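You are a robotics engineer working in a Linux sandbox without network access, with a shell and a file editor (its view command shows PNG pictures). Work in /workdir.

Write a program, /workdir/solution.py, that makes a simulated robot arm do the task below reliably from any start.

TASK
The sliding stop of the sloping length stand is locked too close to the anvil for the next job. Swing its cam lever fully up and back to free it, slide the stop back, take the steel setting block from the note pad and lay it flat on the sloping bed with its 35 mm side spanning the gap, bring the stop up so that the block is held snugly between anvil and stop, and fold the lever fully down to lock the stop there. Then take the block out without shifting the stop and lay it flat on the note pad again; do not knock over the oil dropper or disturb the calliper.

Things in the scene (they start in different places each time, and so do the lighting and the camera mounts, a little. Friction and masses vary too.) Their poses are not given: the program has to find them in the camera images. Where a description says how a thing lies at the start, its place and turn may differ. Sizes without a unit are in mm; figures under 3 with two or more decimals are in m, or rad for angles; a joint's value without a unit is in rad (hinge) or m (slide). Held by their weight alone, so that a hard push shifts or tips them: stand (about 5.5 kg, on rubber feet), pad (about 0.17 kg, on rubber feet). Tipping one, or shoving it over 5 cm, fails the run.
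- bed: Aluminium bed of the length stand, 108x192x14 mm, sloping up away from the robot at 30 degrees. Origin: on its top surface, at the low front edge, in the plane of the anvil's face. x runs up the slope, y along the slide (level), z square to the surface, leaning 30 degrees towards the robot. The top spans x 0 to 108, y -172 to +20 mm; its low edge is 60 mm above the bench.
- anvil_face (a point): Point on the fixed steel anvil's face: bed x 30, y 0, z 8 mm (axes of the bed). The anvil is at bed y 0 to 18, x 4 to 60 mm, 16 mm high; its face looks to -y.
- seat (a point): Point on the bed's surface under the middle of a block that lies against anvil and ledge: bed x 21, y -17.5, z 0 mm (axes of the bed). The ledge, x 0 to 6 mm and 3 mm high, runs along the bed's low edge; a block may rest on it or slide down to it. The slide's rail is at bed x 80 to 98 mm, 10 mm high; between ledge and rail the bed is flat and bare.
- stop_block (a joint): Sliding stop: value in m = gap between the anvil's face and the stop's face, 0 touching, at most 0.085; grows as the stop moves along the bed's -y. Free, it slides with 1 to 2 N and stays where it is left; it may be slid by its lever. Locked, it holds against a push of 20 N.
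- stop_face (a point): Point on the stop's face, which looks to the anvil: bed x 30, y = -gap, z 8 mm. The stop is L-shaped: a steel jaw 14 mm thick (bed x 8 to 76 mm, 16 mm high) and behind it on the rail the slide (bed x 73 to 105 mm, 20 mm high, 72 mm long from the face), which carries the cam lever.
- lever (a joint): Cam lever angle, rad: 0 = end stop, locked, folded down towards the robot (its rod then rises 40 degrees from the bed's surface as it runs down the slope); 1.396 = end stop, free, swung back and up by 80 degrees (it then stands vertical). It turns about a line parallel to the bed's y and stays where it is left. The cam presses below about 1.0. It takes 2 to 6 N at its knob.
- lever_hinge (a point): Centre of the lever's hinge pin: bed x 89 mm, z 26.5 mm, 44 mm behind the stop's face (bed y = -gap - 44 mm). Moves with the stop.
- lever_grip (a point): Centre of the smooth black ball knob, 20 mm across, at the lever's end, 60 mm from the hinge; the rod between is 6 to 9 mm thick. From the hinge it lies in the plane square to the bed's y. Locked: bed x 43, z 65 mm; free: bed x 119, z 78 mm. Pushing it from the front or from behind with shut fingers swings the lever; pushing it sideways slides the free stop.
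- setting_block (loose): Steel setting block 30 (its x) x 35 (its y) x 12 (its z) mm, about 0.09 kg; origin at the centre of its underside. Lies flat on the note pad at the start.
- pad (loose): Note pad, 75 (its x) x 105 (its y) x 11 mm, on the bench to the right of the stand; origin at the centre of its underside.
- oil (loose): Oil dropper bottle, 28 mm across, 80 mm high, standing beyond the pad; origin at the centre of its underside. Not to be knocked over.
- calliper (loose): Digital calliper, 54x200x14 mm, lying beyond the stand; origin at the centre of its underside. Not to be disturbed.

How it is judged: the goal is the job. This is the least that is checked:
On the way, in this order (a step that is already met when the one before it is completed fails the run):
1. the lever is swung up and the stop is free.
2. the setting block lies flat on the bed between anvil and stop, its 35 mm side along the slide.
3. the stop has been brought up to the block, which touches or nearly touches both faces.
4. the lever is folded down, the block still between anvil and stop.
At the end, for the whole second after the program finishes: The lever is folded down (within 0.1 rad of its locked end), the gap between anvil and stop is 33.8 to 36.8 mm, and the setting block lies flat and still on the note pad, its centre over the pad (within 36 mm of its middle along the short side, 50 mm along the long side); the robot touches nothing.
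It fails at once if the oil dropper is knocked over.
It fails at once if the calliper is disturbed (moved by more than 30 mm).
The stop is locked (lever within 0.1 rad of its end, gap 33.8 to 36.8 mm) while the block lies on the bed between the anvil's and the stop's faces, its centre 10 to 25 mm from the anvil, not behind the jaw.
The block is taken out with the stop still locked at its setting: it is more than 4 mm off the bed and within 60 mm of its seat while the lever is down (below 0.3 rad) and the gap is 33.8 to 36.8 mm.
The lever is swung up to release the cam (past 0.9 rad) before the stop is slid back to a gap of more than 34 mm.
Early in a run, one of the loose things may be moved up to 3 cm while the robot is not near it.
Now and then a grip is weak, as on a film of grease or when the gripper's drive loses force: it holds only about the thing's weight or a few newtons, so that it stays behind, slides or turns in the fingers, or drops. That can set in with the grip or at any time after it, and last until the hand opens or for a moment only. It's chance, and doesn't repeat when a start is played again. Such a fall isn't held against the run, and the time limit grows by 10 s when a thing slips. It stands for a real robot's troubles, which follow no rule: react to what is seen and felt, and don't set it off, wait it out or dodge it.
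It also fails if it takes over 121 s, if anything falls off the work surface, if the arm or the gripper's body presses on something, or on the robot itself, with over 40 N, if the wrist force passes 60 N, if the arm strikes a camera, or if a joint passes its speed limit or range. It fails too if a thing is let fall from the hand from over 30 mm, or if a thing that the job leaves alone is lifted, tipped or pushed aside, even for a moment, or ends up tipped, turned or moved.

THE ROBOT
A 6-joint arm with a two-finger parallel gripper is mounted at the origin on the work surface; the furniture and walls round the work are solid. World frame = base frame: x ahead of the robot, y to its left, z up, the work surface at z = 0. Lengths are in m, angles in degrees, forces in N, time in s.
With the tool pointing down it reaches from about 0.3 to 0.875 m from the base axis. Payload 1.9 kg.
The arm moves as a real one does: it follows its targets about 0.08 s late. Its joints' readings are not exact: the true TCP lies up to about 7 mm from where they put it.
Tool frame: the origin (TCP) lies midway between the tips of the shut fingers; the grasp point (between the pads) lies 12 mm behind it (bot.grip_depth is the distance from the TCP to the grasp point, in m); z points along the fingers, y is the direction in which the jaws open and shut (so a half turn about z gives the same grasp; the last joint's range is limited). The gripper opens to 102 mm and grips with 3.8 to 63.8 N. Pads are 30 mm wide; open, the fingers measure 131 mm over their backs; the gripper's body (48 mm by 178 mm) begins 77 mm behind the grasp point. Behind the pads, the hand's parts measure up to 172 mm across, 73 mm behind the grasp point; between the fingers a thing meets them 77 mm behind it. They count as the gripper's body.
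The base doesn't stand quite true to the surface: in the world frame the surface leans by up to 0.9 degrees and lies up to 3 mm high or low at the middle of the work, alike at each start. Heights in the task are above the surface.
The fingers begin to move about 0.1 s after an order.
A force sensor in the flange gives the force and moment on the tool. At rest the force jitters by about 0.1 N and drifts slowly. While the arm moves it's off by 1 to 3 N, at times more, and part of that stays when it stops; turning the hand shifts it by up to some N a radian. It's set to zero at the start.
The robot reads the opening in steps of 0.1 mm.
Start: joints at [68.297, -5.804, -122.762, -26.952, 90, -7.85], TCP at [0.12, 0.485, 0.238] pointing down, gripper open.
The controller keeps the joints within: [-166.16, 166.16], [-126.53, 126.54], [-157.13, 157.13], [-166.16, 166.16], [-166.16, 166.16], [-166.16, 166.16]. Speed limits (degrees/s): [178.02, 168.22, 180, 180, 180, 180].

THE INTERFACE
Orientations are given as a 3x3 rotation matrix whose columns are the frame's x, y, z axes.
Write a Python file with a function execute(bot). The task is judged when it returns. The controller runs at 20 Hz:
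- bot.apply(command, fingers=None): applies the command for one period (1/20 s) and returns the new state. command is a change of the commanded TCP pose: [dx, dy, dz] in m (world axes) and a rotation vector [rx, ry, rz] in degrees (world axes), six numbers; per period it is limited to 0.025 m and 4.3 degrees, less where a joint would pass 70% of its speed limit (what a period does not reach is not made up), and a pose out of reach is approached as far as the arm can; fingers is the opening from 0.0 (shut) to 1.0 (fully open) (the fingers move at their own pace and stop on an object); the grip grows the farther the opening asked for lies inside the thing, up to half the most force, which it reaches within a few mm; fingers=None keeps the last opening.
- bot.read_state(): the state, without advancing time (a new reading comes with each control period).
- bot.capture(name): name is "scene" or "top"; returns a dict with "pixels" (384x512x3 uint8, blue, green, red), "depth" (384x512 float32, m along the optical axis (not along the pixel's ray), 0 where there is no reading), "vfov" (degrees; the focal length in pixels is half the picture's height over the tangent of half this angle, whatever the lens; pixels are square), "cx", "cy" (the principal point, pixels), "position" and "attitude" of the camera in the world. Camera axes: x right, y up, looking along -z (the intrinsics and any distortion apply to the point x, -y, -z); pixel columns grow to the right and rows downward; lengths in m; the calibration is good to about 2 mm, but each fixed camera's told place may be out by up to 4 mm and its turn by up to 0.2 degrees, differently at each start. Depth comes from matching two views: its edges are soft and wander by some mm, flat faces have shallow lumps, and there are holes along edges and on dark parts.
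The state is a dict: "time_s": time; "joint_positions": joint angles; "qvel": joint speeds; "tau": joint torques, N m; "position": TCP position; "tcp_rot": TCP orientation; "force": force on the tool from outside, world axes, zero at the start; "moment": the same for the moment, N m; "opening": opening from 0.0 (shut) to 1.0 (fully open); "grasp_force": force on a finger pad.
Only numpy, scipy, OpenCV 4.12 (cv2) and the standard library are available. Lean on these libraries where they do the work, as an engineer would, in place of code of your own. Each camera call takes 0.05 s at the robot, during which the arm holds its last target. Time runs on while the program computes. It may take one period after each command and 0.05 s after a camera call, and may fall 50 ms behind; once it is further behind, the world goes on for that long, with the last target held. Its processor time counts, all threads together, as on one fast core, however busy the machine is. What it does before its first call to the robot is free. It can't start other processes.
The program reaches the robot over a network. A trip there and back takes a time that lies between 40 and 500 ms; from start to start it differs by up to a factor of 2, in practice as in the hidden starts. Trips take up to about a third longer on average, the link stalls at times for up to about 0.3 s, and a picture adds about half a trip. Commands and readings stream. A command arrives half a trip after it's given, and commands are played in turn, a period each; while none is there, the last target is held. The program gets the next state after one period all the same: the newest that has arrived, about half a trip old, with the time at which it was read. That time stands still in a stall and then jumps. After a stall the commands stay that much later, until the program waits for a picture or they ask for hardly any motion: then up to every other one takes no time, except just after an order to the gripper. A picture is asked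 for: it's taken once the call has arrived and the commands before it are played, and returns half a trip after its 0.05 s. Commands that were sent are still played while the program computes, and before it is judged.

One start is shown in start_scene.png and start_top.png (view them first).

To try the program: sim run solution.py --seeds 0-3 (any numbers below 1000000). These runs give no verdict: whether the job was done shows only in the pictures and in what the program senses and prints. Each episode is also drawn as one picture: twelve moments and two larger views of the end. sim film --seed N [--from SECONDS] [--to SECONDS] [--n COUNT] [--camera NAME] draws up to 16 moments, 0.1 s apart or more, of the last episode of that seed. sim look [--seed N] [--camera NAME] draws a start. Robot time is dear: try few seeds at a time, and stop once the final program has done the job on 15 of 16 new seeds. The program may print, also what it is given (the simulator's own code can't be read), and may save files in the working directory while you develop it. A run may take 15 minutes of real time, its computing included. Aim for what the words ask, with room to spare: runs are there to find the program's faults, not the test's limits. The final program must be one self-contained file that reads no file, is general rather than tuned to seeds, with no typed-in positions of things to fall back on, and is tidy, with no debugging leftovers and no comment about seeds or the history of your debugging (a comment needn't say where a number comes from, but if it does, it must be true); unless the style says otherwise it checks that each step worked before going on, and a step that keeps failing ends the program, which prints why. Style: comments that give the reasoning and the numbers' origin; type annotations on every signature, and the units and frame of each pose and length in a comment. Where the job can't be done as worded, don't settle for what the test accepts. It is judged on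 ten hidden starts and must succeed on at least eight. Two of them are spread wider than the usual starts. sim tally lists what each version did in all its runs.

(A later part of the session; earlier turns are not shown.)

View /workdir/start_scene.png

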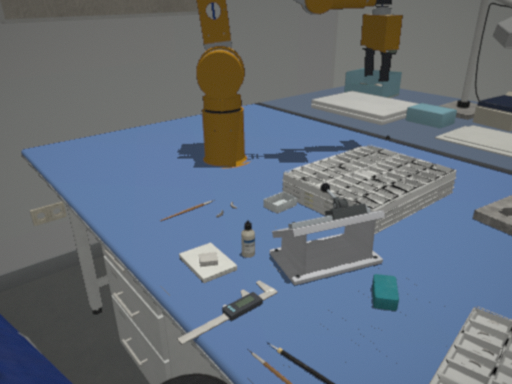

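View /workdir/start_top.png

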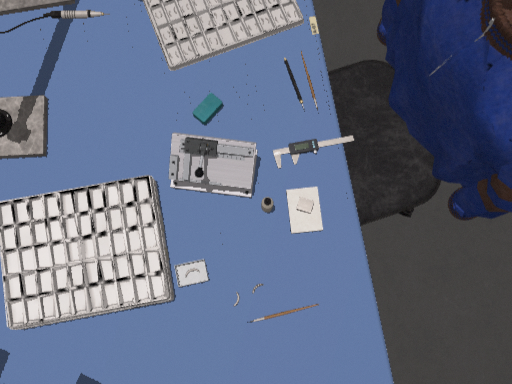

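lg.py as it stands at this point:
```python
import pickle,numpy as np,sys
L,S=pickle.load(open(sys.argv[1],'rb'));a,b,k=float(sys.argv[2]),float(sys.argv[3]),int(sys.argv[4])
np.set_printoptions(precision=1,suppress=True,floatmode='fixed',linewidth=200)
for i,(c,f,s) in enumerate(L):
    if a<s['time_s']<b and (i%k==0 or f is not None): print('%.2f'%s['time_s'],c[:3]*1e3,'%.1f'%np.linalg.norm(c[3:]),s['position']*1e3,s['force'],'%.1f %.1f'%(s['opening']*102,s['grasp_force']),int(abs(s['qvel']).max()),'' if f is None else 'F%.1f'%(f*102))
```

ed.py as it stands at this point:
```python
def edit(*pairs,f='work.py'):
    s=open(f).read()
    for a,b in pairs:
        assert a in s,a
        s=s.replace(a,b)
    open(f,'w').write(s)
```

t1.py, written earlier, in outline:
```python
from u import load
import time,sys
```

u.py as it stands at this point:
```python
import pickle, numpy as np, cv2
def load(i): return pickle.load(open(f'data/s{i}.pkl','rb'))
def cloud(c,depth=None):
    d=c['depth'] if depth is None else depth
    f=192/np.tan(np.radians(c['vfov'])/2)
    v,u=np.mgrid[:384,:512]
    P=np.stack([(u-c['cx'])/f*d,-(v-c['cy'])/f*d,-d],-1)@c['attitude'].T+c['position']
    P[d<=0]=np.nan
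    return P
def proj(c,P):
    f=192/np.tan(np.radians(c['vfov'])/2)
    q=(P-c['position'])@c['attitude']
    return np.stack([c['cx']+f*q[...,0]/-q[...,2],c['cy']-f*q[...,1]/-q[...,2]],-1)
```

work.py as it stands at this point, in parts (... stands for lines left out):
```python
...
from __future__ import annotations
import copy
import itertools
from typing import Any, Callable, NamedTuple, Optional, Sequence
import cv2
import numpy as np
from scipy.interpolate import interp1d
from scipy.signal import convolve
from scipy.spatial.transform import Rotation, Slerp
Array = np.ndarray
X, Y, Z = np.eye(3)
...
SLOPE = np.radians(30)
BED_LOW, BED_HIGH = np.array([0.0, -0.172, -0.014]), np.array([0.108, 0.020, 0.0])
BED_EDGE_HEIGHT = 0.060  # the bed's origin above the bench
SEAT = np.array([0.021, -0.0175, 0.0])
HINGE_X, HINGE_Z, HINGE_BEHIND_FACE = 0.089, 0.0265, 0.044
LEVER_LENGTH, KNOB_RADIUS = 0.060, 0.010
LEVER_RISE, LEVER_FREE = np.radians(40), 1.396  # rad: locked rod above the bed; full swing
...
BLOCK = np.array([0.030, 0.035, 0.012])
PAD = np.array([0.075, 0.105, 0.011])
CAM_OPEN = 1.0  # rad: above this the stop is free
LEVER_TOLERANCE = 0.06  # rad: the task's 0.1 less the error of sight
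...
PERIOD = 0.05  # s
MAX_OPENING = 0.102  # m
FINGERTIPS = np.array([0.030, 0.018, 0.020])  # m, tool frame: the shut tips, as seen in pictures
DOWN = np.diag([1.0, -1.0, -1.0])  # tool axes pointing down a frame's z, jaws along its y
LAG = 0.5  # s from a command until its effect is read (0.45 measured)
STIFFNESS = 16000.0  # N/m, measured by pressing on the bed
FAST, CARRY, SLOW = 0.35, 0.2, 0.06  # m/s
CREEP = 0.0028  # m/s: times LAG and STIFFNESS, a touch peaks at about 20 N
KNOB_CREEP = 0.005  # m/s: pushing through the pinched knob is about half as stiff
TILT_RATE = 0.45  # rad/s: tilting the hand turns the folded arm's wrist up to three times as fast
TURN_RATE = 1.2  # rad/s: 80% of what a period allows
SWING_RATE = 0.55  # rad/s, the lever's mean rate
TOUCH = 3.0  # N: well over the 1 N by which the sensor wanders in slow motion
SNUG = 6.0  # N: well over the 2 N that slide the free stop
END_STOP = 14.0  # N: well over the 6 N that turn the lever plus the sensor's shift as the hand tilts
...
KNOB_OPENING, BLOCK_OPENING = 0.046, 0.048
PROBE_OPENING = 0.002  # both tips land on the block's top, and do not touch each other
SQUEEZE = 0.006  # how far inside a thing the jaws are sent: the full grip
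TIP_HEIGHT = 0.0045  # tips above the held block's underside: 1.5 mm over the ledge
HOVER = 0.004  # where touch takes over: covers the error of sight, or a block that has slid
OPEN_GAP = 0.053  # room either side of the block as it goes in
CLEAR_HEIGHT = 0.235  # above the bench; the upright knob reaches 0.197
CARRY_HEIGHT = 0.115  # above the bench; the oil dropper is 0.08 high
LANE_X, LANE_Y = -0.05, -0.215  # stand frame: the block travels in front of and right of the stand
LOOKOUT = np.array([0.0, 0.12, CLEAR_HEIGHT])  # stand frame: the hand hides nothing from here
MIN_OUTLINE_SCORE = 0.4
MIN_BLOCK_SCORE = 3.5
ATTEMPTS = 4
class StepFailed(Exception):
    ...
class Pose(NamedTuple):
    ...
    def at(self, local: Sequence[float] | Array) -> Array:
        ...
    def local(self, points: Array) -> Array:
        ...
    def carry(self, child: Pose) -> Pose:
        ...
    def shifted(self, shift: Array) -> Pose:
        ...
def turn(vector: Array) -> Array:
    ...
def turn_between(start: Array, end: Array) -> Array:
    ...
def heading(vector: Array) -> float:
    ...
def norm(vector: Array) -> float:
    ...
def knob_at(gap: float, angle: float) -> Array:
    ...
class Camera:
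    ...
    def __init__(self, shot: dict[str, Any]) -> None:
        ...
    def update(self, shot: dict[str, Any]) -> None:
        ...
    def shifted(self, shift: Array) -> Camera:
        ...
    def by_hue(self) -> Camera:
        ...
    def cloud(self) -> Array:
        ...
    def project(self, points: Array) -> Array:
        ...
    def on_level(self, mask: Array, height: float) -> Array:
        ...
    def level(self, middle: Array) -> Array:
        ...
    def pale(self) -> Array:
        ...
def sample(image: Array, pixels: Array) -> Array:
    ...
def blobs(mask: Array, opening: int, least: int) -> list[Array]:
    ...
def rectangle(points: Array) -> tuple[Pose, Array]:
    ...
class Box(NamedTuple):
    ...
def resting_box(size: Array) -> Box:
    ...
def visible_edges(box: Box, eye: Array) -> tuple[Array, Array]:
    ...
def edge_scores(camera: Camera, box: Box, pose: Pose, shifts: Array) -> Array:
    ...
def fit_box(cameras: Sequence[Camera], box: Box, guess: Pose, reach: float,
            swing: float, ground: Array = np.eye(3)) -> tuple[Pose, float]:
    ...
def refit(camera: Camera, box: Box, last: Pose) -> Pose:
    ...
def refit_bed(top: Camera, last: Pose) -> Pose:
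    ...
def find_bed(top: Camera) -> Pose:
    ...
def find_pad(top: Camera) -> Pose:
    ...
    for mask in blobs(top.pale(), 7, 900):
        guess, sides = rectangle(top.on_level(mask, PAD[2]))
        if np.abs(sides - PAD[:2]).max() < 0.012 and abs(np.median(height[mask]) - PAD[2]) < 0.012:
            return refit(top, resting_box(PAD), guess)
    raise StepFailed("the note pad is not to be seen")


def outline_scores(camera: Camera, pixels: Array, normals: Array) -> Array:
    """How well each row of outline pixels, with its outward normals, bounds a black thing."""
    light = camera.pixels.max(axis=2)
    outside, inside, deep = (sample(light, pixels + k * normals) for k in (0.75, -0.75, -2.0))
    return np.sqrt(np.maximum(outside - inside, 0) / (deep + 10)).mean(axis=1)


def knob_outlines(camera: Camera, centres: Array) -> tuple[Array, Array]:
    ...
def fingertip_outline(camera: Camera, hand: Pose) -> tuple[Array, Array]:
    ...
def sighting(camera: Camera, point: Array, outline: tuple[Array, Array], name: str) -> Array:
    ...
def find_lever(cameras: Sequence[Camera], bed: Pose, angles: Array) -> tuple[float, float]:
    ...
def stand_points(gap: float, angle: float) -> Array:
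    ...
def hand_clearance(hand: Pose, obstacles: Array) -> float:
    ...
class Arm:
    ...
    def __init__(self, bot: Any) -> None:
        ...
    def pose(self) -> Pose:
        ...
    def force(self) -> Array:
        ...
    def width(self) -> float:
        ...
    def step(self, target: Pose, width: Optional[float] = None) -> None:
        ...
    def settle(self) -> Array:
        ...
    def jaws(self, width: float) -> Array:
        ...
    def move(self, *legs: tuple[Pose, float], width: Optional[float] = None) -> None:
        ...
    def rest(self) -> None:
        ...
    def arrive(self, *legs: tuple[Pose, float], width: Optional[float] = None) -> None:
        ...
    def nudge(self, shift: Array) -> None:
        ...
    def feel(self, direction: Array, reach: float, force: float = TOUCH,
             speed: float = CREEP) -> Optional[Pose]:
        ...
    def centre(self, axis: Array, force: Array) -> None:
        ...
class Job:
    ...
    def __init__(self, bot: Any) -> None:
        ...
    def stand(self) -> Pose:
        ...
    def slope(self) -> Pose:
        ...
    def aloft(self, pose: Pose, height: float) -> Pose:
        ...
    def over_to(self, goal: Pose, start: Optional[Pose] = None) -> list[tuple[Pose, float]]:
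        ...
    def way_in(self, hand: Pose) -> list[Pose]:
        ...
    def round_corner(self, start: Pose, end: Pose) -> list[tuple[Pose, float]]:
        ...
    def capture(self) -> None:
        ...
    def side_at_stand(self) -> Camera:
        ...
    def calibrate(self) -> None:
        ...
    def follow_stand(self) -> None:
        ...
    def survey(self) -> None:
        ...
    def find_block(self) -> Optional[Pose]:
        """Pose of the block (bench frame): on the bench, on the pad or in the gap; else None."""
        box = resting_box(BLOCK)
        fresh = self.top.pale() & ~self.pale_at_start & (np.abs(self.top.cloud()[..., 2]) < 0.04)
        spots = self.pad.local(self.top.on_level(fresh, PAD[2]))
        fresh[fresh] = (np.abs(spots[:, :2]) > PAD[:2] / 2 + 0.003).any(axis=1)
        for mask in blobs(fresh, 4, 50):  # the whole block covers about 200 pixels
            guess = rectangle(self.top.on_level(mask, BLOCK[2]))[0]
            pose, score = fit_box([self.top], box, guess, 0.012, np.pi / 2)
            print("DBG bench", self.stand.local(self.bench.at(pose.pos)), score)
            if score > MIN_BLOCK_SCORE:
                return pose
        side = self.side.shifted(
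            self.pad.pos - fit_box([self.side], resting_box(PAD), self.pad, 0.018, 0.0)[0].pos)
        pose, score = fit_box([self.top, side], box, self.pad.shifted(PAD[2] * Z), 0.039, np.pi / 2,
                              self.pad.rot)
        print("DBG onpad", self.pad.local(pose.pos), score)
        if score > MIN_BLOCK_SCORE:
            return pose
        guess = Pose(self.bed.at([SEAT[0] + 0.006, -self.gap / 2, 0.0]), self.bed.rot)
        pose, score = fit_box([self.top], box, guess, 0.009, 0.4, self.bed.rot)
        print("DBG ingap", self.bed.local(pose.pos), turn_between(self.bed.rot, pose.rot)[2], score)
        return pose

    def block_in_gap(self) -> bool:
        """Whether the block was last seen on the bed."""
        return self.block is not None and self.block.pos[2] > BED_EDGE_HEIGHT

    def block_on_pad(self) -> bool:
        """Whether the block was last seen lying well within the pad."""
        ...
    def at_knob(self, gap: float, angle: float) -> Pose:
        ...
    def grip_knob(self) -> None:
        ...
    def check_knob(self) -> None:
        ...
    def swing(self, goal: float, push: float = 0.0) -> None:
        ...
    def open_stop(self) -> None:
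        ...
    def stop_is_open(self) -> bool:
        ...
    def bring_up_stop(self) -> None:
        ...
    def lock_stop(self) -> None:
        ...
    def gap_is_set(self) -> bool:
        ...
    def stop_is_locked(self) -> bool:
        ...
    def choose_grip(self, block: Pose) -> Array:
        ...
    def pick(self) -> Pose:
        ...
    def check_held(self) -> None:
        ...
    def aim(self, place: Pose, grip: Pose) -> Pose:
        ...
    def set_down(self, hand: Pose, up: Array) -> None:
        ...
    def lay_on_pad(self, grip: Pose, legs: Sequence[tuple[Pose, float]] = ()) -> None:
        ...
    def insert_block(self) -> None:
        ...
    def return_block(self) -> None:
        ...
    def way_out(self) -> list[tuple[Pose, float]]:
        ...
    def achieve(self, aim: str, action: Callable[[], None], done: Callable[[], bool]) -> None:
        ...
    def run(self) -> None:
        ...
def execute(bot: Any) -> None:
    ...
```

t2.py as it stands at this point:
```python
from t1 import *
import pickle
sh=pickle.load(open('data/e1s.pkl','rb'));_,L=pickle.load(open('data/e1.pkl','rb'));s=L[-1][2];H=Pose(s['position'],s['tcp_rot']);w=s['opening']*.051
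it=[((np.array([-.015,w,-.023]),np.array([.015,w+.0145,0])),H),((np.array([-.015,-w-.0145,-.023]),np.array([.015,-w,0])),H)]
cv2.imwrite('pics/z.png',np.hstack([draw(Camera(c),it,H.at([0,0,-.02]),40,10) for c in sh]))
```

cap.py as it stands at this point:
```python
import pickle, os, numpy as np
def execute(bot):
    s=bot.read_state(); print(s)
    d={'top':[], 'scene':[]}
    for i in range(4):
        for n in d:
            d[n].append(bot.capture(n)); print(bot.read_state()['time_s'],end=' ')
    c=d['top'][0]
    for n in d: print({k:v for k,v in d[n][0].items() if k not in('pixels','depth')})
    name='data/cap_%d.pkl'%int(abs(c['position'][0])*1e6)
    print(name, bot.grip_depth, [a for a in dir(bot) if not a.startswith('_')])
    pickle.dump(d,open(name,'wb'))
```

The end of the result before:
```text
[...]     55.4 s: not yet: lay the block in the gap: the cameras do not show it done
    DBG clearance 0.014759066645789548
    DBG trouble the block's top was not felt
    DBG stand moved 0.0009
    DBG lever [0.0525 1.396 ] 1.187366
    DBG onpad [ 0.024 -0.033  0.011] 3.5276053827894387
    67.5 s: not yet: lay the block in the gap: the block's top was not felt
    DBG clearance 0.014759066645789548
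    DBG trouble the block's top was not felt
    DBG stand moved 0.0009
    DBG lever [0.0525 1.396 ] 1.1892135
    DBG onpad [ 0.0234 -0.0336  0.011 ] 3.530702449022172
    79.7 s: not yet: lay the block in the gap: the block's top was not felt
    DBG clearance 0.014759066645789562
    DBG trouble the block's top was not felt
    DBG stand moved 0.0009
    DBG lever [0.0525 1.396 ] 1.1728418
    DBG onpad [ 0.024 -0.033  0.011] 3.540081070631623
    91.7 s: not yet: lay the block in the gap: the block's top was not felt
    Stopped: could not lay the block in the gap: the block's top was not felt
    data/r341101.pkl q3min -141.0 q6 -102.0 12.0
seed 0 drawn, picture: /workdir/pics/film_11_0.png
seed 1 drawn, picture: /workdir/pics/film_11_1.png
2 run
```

```bash
cd /workdir; python3 lg.py data/r341101.pkl 12 20 6; echo; python3 lg.py data/r338873.pkl 59.5 63 4; echo;  python3 lg.py data/r338873.pkl 70 74.5 4; sim film --seed 0 --from 70 --to 92 --n 12
```

View /workdir/pics/film_11_0.png

```text
12.24 [0.0 0.0 0.0] 0.0 [ 514.8 -104.2  121.9] [-5.3  1.1  0.2] 46.1 0.0 0 
12.53 [0.0 0.0 0.0] 0.0 [ 514.9 -104.2  122.0] [-5.4  0.8  0.2] 46.1 0.0 0 
12.64 [0.0 0.0 0.0] 0.0 [ 514.9 -104.2  122.0] [-5.6  0.9  0.2] 46.1 0.0 0 F14.0
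12.82 [0.0 0.0 0.0] 0.0 [ 514.9 -104.2  122.0] [-5.3  0.9  0.3] 46.1 0.0 0 
13.14 [0.0 0.0 0.0] 0.0 [ 514.8 -104.3  121.9] [-5.7 -1.0  0.3] 18.5 31.9 0 
13.44 [ 0.0 -0.0  0.4] 0.3 [ 514.8 -104.3  121.9] [-5.8 -1.1  0.0] 18.5 31.9 0 
13.73 [ 0.2 -0.0  1.3] 0.8 [ 514.5 -104.2  121.9] [ 0.0 -1.9 -3.2] 18.5 31.9 15 
14.03 [ 0.8 -0.1  1.9] 1.3 [ 515.0 -104.2  127.0] [ 0.5 -2.3 -5.3] 18.5 31.9 39 
14.33 [ 1.4 -0.2  2.0] 1.6 [ 517.3 -104.5  136.7] [ -0.1  -2.9 -10.4] 18.5 31.9 56 
14.64 [ 1.9 -0.3  1.6] 1.6 [ 523.8 -105.6  149.8] [-6.6 -0.4 -3.9] 18.5 31.9 60 
14.94 [ 1.9 -0.3  0.9] 1.4 [ 534.0 -107.3  160.8] [-9.5 -0.2 -0.9] 18.5 31.9 56 
15.22 [ 1.5 -0.3  0.4] 1.0 [ 545.7 -109.3  168.2] [-7.3  0.2 -0.4] 18.5 31.9 48 
15.53 [ 0.7 -0.1  0.1] 0.5 [ 556.6 -111.1  171.9] [-6.8  0.7  2.5] 18.5 31.9 35 
15.84 [0.0 0.0 0.0] 0.0 [ 563.3 -112.3  172.9] [-6.5  0.0  4.0] 18.5 31.9 16 
16.12 [0.0 0.0 0.0] 0.0 [ 564.6 -112.6  173.0] [-5.9  0.2  1.0] 18.5 31.9 0 
16.40 [ 0.2 -0.0 -0.0] 0.0 [ 564.6 -112.6  173.1] [-5.7  0.2 -1.6] 18.5 31.9 0 
16.73 [ 0.2 -0.0 -0.0] 0.0 [ 565.1 -112.7  173.2] [-6.4  1.2 -7.5] 18.5 31.9 1 
17.03 [ 0.2 -0.0 -0.0] 0.0 [ 566.3 -113.0  173.3] [-10.0   1.6  -6.1] 18.5 31.9 1 
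17.33 [ 0.2 -0.0 -0.0] 0.0 [ 567.0 -113.0  173.2] [-14.1   2.9  -4.6] 18.5 31.9 1 
17.62 [ 0.2 -0.0 -0.0] 0.0 [ 567.9 -113.2  173.2] [-16.2   3.5  -2.8] 18.5 31.9 1 
17.93 [ 0.2 -0.0 -0.0] 0.0 [ 569.5 -113.5  173.3] [-15.9   3.5  -3.3] 18.5 31.9 1 
18.23 [ 0.2 -0.0 -0.0] 0.0 [ 571.0 -113.8  173.4] [-15.0   2.9  -2.4] 18.5 31.9 1 
18.54 [ 0.2 -0.0 -0.0] 0.0 [ 572.6 -114.1  173.5] [-16.5   3.3  -0.4] 18.5 31.9 1 
18.83 [ 0.2 -0.0 -0.0] 0.0 [ 574.0 -114.4  173.5] [-16.0   3.2  -0.8] 18.5 31.9 1 
19.12 [ 0.2 -0.0 -0.0] 0.0 [ 575.5 -114.6  173.6] [-14.9   2.9  -1.1] 18.5 31.9 1 
19.23 [0.0 0.0 0.0] 0.0 [ 576.0 -114.7  173.5] [-16.0   2.7   0.2] 18.5 31.9 1 F30.5
19.42 [0.0 0.0 0.0] 0.0 [ 577.0 -114.8  173.6] [-15.6   3.0  -0.4] 18.5 31.9 1 
19.73 [0.0 0.0 0.0] 0.0 [ 580.2 -115.6  174.7] [-3.4  0.7  1.0] 30.3 0.0 0 

59.53 [-1.7 -0.0 -1.9] 1.6 [527.4 -79.8 168.5] [  9.7 -11.3 -12.3] 18.5 31.9 37 
59.75 [-1.3 -0.0 -2.1] 1.5 [520.4 -79.7 164.0] [10.3 -9.2 -2.7] 18.5 31.9 54 
59.94 [-0.8 -0.0 -2.0] 1.3 [513.9 -79.7 158.3] [ 7.9 -8.0  3.4] 18.5 31.9 57 
60.15 [-0.5 -0.0 -1.6] 1.1 [508.0 -79.8 150.7] [ 1.6 -6.0  9.8] 18.5 31.9 57 
60.34 [-0.2 -0.0 -1.1] 0.7 [503.5 -79.7 142.4] [-1.0 -5.6  8.0] 18.5 31.9 53 
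60.53 [-0.1 -0.0 -0.5] 0.4 [500.7 -79.6 135.3] [ 2.6 -7.2  4.7] 18.5 31.9 46 
60.76 [0.0 0.0 0.0] 0.0 [498.6 -79.6 128.0] [ 5.4 -7.2  2.2] 18.5 31.9 33 
60.89 [0.0 0.0 0.0] 0.0 [498.4 -79.7 125.8] [-0.3 -5.9  9.6] 18.5 31.9 21 
61.13 [0.0 0.0 0.0] 0.0 [498.1 -79.6 124.1] [ 5.1 -7.2  3.6] 18.5 31.9 0 
61.31 [-0.0 -0.0 -0.2] 0.0 [498.0 -79.7 124.1] [ 5.2 -5.4  4.5] 18.5 31.9 0 
61.55 [-0.0 -0.0 -0.2] 0.0 [498.0 -79.8 124.1] [ 5.7 -4.1  5.2] 18.5 31.9 0 
61.71 [-0.0 -0.0 -0.2] 0.0 [497.9 -79.8 123.8] [ 5.1 -3.9  6.0] 18.5 31.9 1 
61.94 [-0.0 -0.0 -0.2] 0.0 [497.5 -79.8 122.3] [ 8.6 -3.4  3.5] 18.5 31.9 1 
62.14 [-0.0 -0.0 -0.2] 0.0 [497.3 -79.9 121.3] [ 4.9 -2.4  7.5] 18.5 31.9 1 
62.34 [-0.0 -0.0 -0.2] 0.0 [497.1 -79.9 120.2] [ 4.8 -2.8  7.4] 18.5 31.9 1 
62.56 [0.3 0.0 1.8] 0.0 [497.1 -80.1 119.7] [-0.0 -1.9 12.9] 18.5 31.9 1 
62.73 [0.0 0.0 0.0] 0.0 [497.1 -80.1 119.1] [-2.6 -1.2 16.2] 18.5 31.9 1 
62.92 [0.0 0.0 0.0] 0.0 [496.9 -80.1 118.8] [ 5.5 -1.9  9.6] 18.5 31.9 3 

70.20 [ 0.5 -0.0 -2.0] 0.2 [498.7 -21.6 101.1] [ -0.8 -11.9   0.5] 2.0 0.0 73 
70.38 [ 0.1 -0.0 -0.5] 0.0 [499.1 -21.6  93.4] [ -0.9 -10.6   1.2] 2.0 0.0 58 
70.55 [0.0 0.0 0.0] 0.0 [499.3 -21.6  83.7] [ -0.4 -10.6   0.8] 2.0 0.0 25 
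70.74 [0.0 0.0 0.0] 0.0 [501.3 -21.8  79.3] [-5.6 -9.7  1.8] 2.0 1.8 3 
70.99 [0.0 0.0 0.0] 0.0 [502.6 -22.2  80.8] [ -1.4 -11.0  -0.2] 2.0 0.0 0 
71.19 [ 0.1 -0.0 -0.1] 0.0 [502.6 -22.4  80.8] [ -1.0 -11.1   0.0] 2.0 0.0 0 
71.41 [ 0.1 -0.0 -0.1] 0.0 [502.5 -22.4  80.6] [ -0.3 -11.3   1.7] 2.0 0.6 0 
71.57 [-0.5  0.0  1.0] 0.0 [502.6 -22.4  80.4] [ -2.0 -10.8   5.3] 2.0 2.5 0 
71.81 [-0.1  0.0  0.2] 0.0 [502.9 -22.5  80.2] [-6.5 -9.9  9.7] 2.0 5.7 0 
71.89 [0.0 0.0 0.0] 0.0 [503.0 -22.5  80.1] [-8.2 -9.3 11.3] 2.0 6.7 0 F48.0
72.00 [0.0 0.0 0.0] 0.0 [502.9 -22.5  80.4] [ -5.3 -10.2   5.8] 2.0 3.7 1 
72.21 [0.0 0.0 0.0] 0.0 [502.3 -22.4  80.5] [  0.1 -11.1   0.8] 2.0 0.3 1 
72.38 [0.0 0.0 0.0] 0.0 [501.8 -22.4  80.3] [ -0.6 -10.8  -0.1] 18.4 0.1 0 
72.61 [0.0 0.0 0.0] 0.0 [501.8 -22.4  80.4] [ -0.5 -11.0  -0.1] 47.5 0.0 0 
72.79 [0.0 0.0 0.0] 0.0 [501.8 -22.4  80.4] [ -0.6 -11.1   0.1] 47.9 0.0 0 
73.01 [ 0.1 -0.0 -0.1] 0.0 [501.8 -22.4  80.5] [ -0.6 -10.9   0.2] 47.9 0.0 0 
73.19 [ 0.1 -0.0 -0.1] 0.0 [501.8 -22.4  80.5] [ -0.5 -10.9   0.1] 47.9 0.0 0 
73.37 [ 0.1 -0.0 -0.1] 0.0 [501.7 -22.4  80.2] [ -0.8 -11.4  -0.3] 47.9 0.0 0 
73.58 [ 0.1 -0.0 -0.1] 0.0 [502.1 -22.4  79.3] [ -1.6 -10.6   0.6] 47.9 0.5 0 
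73.80 [ 0.1 -0.0 -0.1] 0.0 [502.5 -22.4  79.0] [-2.6 -8.8  1.7] 47.9 0.9 0 
74.01 [-0.6  0.0  1.0] 0.0 [502.9 -22.5  78.6] [-3.4 -8.0  2.7] 47.9 1.5 0 
74.04 [0.0 0.0 0.0] 0.0 [502.9 -22.5  78.6] [-3.3 -8.1  2.6] 47.9 1.4 0 F59.9
74.20 [0.0 0.0 0.0] 0.0 [503.3 -22.4  78.2] [-2.3 -9.1  2.1] 47.9 0.9 0 
74.38 [0.0 0.0 0.0] 0.0 [503.4 -22.4  78.0] [-1.8 -9.5  0.2] 47.9 1.0 1 
picture: /workdir/pics/part_0_0.png
```

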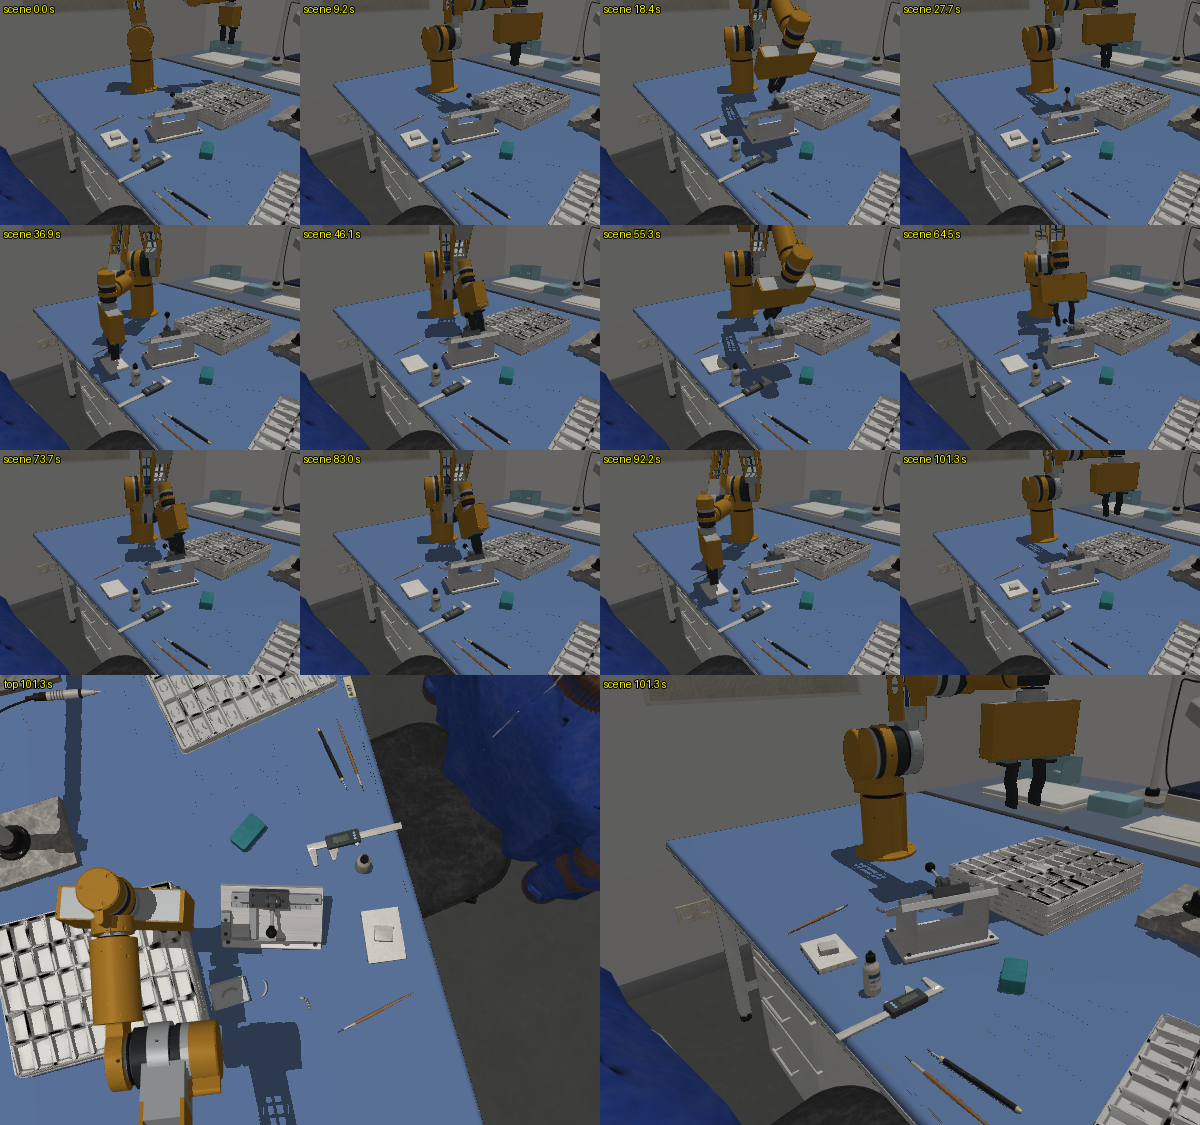

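```bash
cd /workdir; sed -i "s/range(4)/range(1)/; s/^    s=bot.read_state(); print(s)//; s/^    for n in d: print.*//" cap.py; for s in 11 20 23 25 27; do sim run cap.py --seeds $s >/dev/null; mv data/cap_*.pkl data/s$s.pkl; done
python3 - <<'E'
from ed import edit
s=open('work.py').read()
def between(a,b): i=s.index(a);return s[i:s.index(b,i)]
edit(
('''def outline_scores(''','''def find_block_on_pad(top: Camera, side: Camera, pad: Pose) -> Optional[Pose]:
    """Pose of the block (bench frame) if it is on the pad: found by depth, fitted by its edges.

    From above the steel can look just like the paper; the side camera sees its dark flanks.
    """
    side = side.shifted(pad.pos - fit_box([side], resting_box(PAD), pad, 0.018, 0.0)[0].pos)
    x, y = PAD[:2] / 2
    spots = pad.at(np.mgrid[-x:x:26j, -y:y:36j, 0:0:1j].reshape(3, -1).T + PAD[2] * Z)
    rises = []
    for camera in (top, side):
        height = camera.cloud()[..., 2].astype(np.float32)
        paper = np.median(sample(height, camera.project(spots)[None]))
        height[np.abs(height - paper) > 2 * BLOCK[2]] = paper  # holes, and the oil dropper
        tops = camera.project(spots + BLOCK[2] * Z)[None]
        rises.append(sample(cv2.GaussianBlur(height, (0, 0), 2.5), tops)[0] - paper)
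    rise = np.mean(rises, axis=0)
    print("DBG rise", np.array(rises)[:, rise.argmax()], pad.local(spots[rise.argmax()]))
    if rise.max() < 0.45 * BLOCK[2]:
        return None
    guess = Pose(spots[rise.argmax()], pad.rot)
    return fit_box([top, side], resting_box(BLOCK), guess, 0.0105, np.pi / 2)[0]


def find_block_in_gap(top: Camera, bed: Pose, gap: float) -> Optional[Pose]:
    """Pose of the block (bench frame) if it lies in a gap (m) near the ledge."""
    guess = Pose(bed.at([SEAT[0] + 0.006, -gap / 2, 0.0]), bed.rot)
    pose, score = fit_box([top], resting_box(BLOCK), guess, 0.009, 0.4, bed.rot)
    points = bed.local(top.cloud().reshape(-1, 3))
    under = (np.abs(points - bed.local(pose.pos)) < [0.009, 0.009, 0.04]).all(axis=1)
    bare = (np.abs(points - [0.045, -0.135, 0.0]) < [0.025, 0.022, 0.04]).all(axis=1)
    print("DBG ingap", bed.local(pose.pos), round(score, 2), np.median(points[under, 2]).round(4), np.median(points[bare, 2]).round(4))
    return pose


def outline_scores('''),
(between("        side = self.side.shifted(\n","    def block_in_gap"),'''        return (find_block_on_pad(self.top, self.side, self.pad)
                or find_block_in_gap(self.top, self.bed, self.gap))

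'''))
E
cat > t4.py <<'E'
exec(open('work.py').read())
import t1;t1.visible_edges=visible_edges;draw=t1.draw
import pickle,glob,time
from u import load
np.set_printoptions(precision=4,suppress=True)
cols=[]
def go(pairs):
    top=Camera(pairs[0][0]);sc=Camera(pairs[0][1]);ax=top.pose.rot[:,2];mid=top.pose.pos-ax*top.pose.pos[2]/ax[2];top.level(mid);sc.level(mid);bed=find_bed(top);pad=find_pad(top)
    for a,b in pairs[2:] or pairs:
        top.update(a);sc.update(b);bed=refit_bed(top,bed);pad=refit(top,resting_box(PAD),pad)
        g,an=find_lever([top,sc],bed,np.array([0,1.396]));blk=find_block_on_pad(top,sc,pad)
        if blk: print('   ',pad.local(blk.pos))
        if g>.03: find_block_in_gap(top,bed,g)
        if len(pairs)==1:
            k=bed.at(knob_at(g,0));print(bed.pos,sighting(top,k,knob_outlines(top,k[None]),''));sighting(sc,k,knob_outlines(sc,k[None]),'')
            it=[(resting_box(PAD),pad),(resting_box(BLOCK),blk)]
            cols.append(np.vstack([draw(top,it,pad.pos),draw(sc,[],pad.pos),draw(top,[(Box(BED_LOW,BED_HIGH),bed)],bed.at([.05,-.076,0]),50,3)]))
for i in (0,1,2,3,5,4,11,20,23,25,27):
    print('seed',i);d=load(i);go([(d['top'][0],d['scene'][0])])
cv2.imwrite('pics/z.png',np.hstack(cols[5:]))
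for f in glob.glob('data/r*.pkl'):
    print(f);L,S=pickle.load(open(f,'rb'));go([(S[i-1][2],S[i][2]) for i in range(len(S)) if S[i][0]=='scene'])
E
python3 t4.py
```

View /workdir/pics/z.png

```text
seed 0
DBG lever [0.0185 0.    ] 1.1944599
DBG rise [0.0127 0.0106] [-0.0045 -0.0045  0.011 ]
    [ 0.0028 -0.0025  0.011 ]
DBG sight  [-0.  -0.5] 1.7806476
[0.4945 0.0149 0.06  ] [0.001  0.     0.0002]
DBG sight  [-0.3 -1.2] 0.7610057
seed 1
DBG lever [0.0195 0.    ] 1.1152102
DBG rise [0.0113 0.0093] [-0.0015  0.0135  0.011 ]
    [-0.0018  0.0141  0.011 ]
DBG sight  [-0.2 -0.4] 1.5819674
[ 0.4938 -0.0274  0.06  ] [0.0008 0.0004 0.0001]
DBG sight  [-1.6 -0.4] 1.0614876
seed 2
DBG lever [0.0135 0.    ] 1.3054733
DBG rise [0.0125 0.0096] [-0.0015  0.0135  0.011 ]
    [-0.0033  0.0147  0.011 ]
DBG sight  [ 0.1 -0.7] 1.7500015
[0.5213 0.0151 0.06  ] [ 0.0015 -0.0003  0.0003]
DBG sight  [-0.2 -0.5] 1.0204332
seed 3
DBG lever [0.021 0.   ] 1.0775306
DBG rise [0.0091 0.0081] [-0.0045  0.0105  0.011 ]
    [0.0041 0.0128 0.011 ]
DBG sight  [ 0.6 -0.4] 1.4542141
[ 0.4647 -0.0395  0.06  ] [ 0.0008 -0.0013  0.0001]
DBG sight  [ 1.  -0.2] 0.9832681
seed 5
DBG lever [0.0105 0.    ] 1.2587409
DBG rise [0.0126 0.0109] [0.0075 0.0165 0.011 ]
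    [0.0107 0.0202 0.011 ]
DBG sight  [-0.2 -0.6] 1.6016976
[ 0.4906 -0.0208  0.06  ] [0.0013 0.0004 0.0002]
DBG sight  [-0.4 -0.4] 1.0441203
seed 4
DBG lever [0.023 0.   ] 1.0961677
DBG rise [0.0113 0.0089] [ 0.0015 -0.0135  0.011 ]
    [ 0.0042 -0.014   0.011 ]
DBG sight  [-0.3 -0.3] 1.6335083
[0.4858 0.023  0.06  ] [0.0006 0.0006 0.0001]
DBG sight  [-1.3 -0. ] 0.8630511
seed 11
DBG lever [0.0235 0.    ] 1.2051376
DBG rise [0.009  0.0116] [0.0045 0.0075 0.011 ]
    [0.0068 0.0101 0.011 ]
DBG sight  [ 0.2 -0.4] 1.5948492
[0.5018 0.027  0.06  ] [ 0.0008 -0.0004  0.0002]
DBG sight  [0.1 0.9] 0.9323823
seed 20
DBG lever [0.021 0.   ] 1.201264
DBG rise [0.0112 0.0107] [ 0.0015 -0.0195  0.011 ]
    [ 0.003  -0.0152  0.011 ]
DBG sight  [ 0.1 -0.9] 1.7690505
[ 0.4257 -0.0828  0.06  ] [ 0.0018 -0.0002  0.0003]
DBG sight  [1.8 1. ] 1.0256069
seed 23
DBG lever [0.02 0.  ] 1.2242911
DBG rise [0.008 0.012] [0.0075 0.0195 0.011 ]
    [0.0067 0.0221 0.011 ]
DBG sight  [ 0.3 -0.2] 1.7302756
[0.5167 0.0281 0.06  ] [ 0.0004 -0.0006  0.0001]
DBG sight  [ 0.2 -0.5] 0.7809407
seed 25
DBG lever [0.012 0.   ] 0.9865937
DBG rise [0.0122 0.0108] [-0.0045 -0.0075  0.011 ]
    [-0.0052 -0.0057  0.011 ]
DBG sight  [ 0.1 -0. ] 1.0020026
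[ 0.4578 -0.0306  0.06  ] [ 0.     -0.0002  0.    ]
DBG sight  [0.5 0.2] 1.0129169
seed 27
DBG lever [0.0125 0.    ] 1.067107
DBG rise [0.0088 0.0111] [ 0.0015 -0.0075  0.011 ]
    [-0.0007 -0.0081  0.011 ]
DBG sight  [ 0.4 -0.5] 1.5832511
[0.5129 0.0205 0.06  ] [ 0.0011 -0.0008  0.0002]
DBG sight  [1.8 0.5] 1.0358447
data/r341101.pkl
DBG lever [0.0195 0.    ] 1.0751853
DBG rise [0.0127 0.0098] [-0.0015  0.0135  0.011 ]
    [-0.0018  0.0141  0.011 ]
DBG lever [0.02  1.396] 0.97634655
DBG rise [0.0104 0.009 ] [0.0015 0.0135 0.011 ]
    [-0.0021  0.0139  0.011 ]
DBG lever [0.054 1.396] 0.9903077
DBG rise [0.0091 0.0096] [-0.0015  0.0135  0.011 ]
    [-0.0018  0.0141  0.011 ]
DBG ingap [ 0.0201 -0.0312 -0.    ] 2.82 -0.0005 0.0024
DBG lever [0.054 1.396] 0.98444414
DBG rise [0.0023 0.002 ] [-0.0015 -0.0255  0.011 ]
DBG ingap [ 0.0216 -0.0228 -0.    ] 3.99 0.0112 0.0028
DBG lever [0.0535 1.396 ] 0.9852713
DBG rise [0.0026 0.0021] [-0.0135 -0.0285  0.011 ]
DBG ingap [ 0.0216 -0.0229 -0.    ] 3.99 0.01 0.001
DBG lever [0.0535 1.396 ] 0.9893142
DBG rise [0.0027 0.0021] [-0.0105 -0.0345  0.011 ]
DBG ingap [ 0.0216 -0.0229 -0.    ] 3.99 0.0104 0.0035
DBG lever [0.054 1.396] 0.98096085
DBG rise [0.0014 0.0021] [-0.0255 -0.0375  0.011 ]
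DBG ingap [ 0.0216 -0.0228 -0.    ] 3.99 0.0102 0.0049
data/r338873.pkl
DBG lever [0.018 0.   ] 1.2645049
DBG rise [0.015  0.0102] [-0.0045 -0.0015  0.011 ]
    [ 0.0026 -0.0028  0.011 ]
DBG lever [0.0525 1.396 ] 1.0346385
DBG rise [0.014 0.01 ] [-0.0045 -0.0015  0.011 ]
    [ 0.0026 -0.0028  0.011 ]
DBG ingap [ 0.0204 -0.0256 -0.    ] 4.37 0.0004 0.0002
DBG lever [0.0525 1.396 ] 1.0246868
DBG rise [0.0038 0.0018] [-0.0075 -0.0045  0.011 ]
DBG ingap [ 0.0204 -0.0253  0.    ] 4.23 0.0112 -0.0003
DBG lever [0.0345 0.    ] 1.2244517
DBG rise [0.0012 0.0022] [-0.0075  0.0105  0.011 ]
DBG ingap [ 0.0204 -0.0208 -0.    ] 4.15 0.012 -0.0005
DBG lever [0.0345 0.    ] 1.218765
DBG rise [0.0034 0.0017] [-0.0045  0.0075  0.011 ]
DBG ingap [ 0.0204 -0.0193  0.    ] 4.15 0.0113 0.0017
DBG lever [0.0345 0.    ] 1.2283962
DBG rise [0.013  0.0115] [-0.0045 -0.0015  0.011 ]
    [-0.0014 -0.001   0.011 ]
DBG ingap [ 0.0204 -0.0193  0.    ] 4.47 0.0003 0.0009
```

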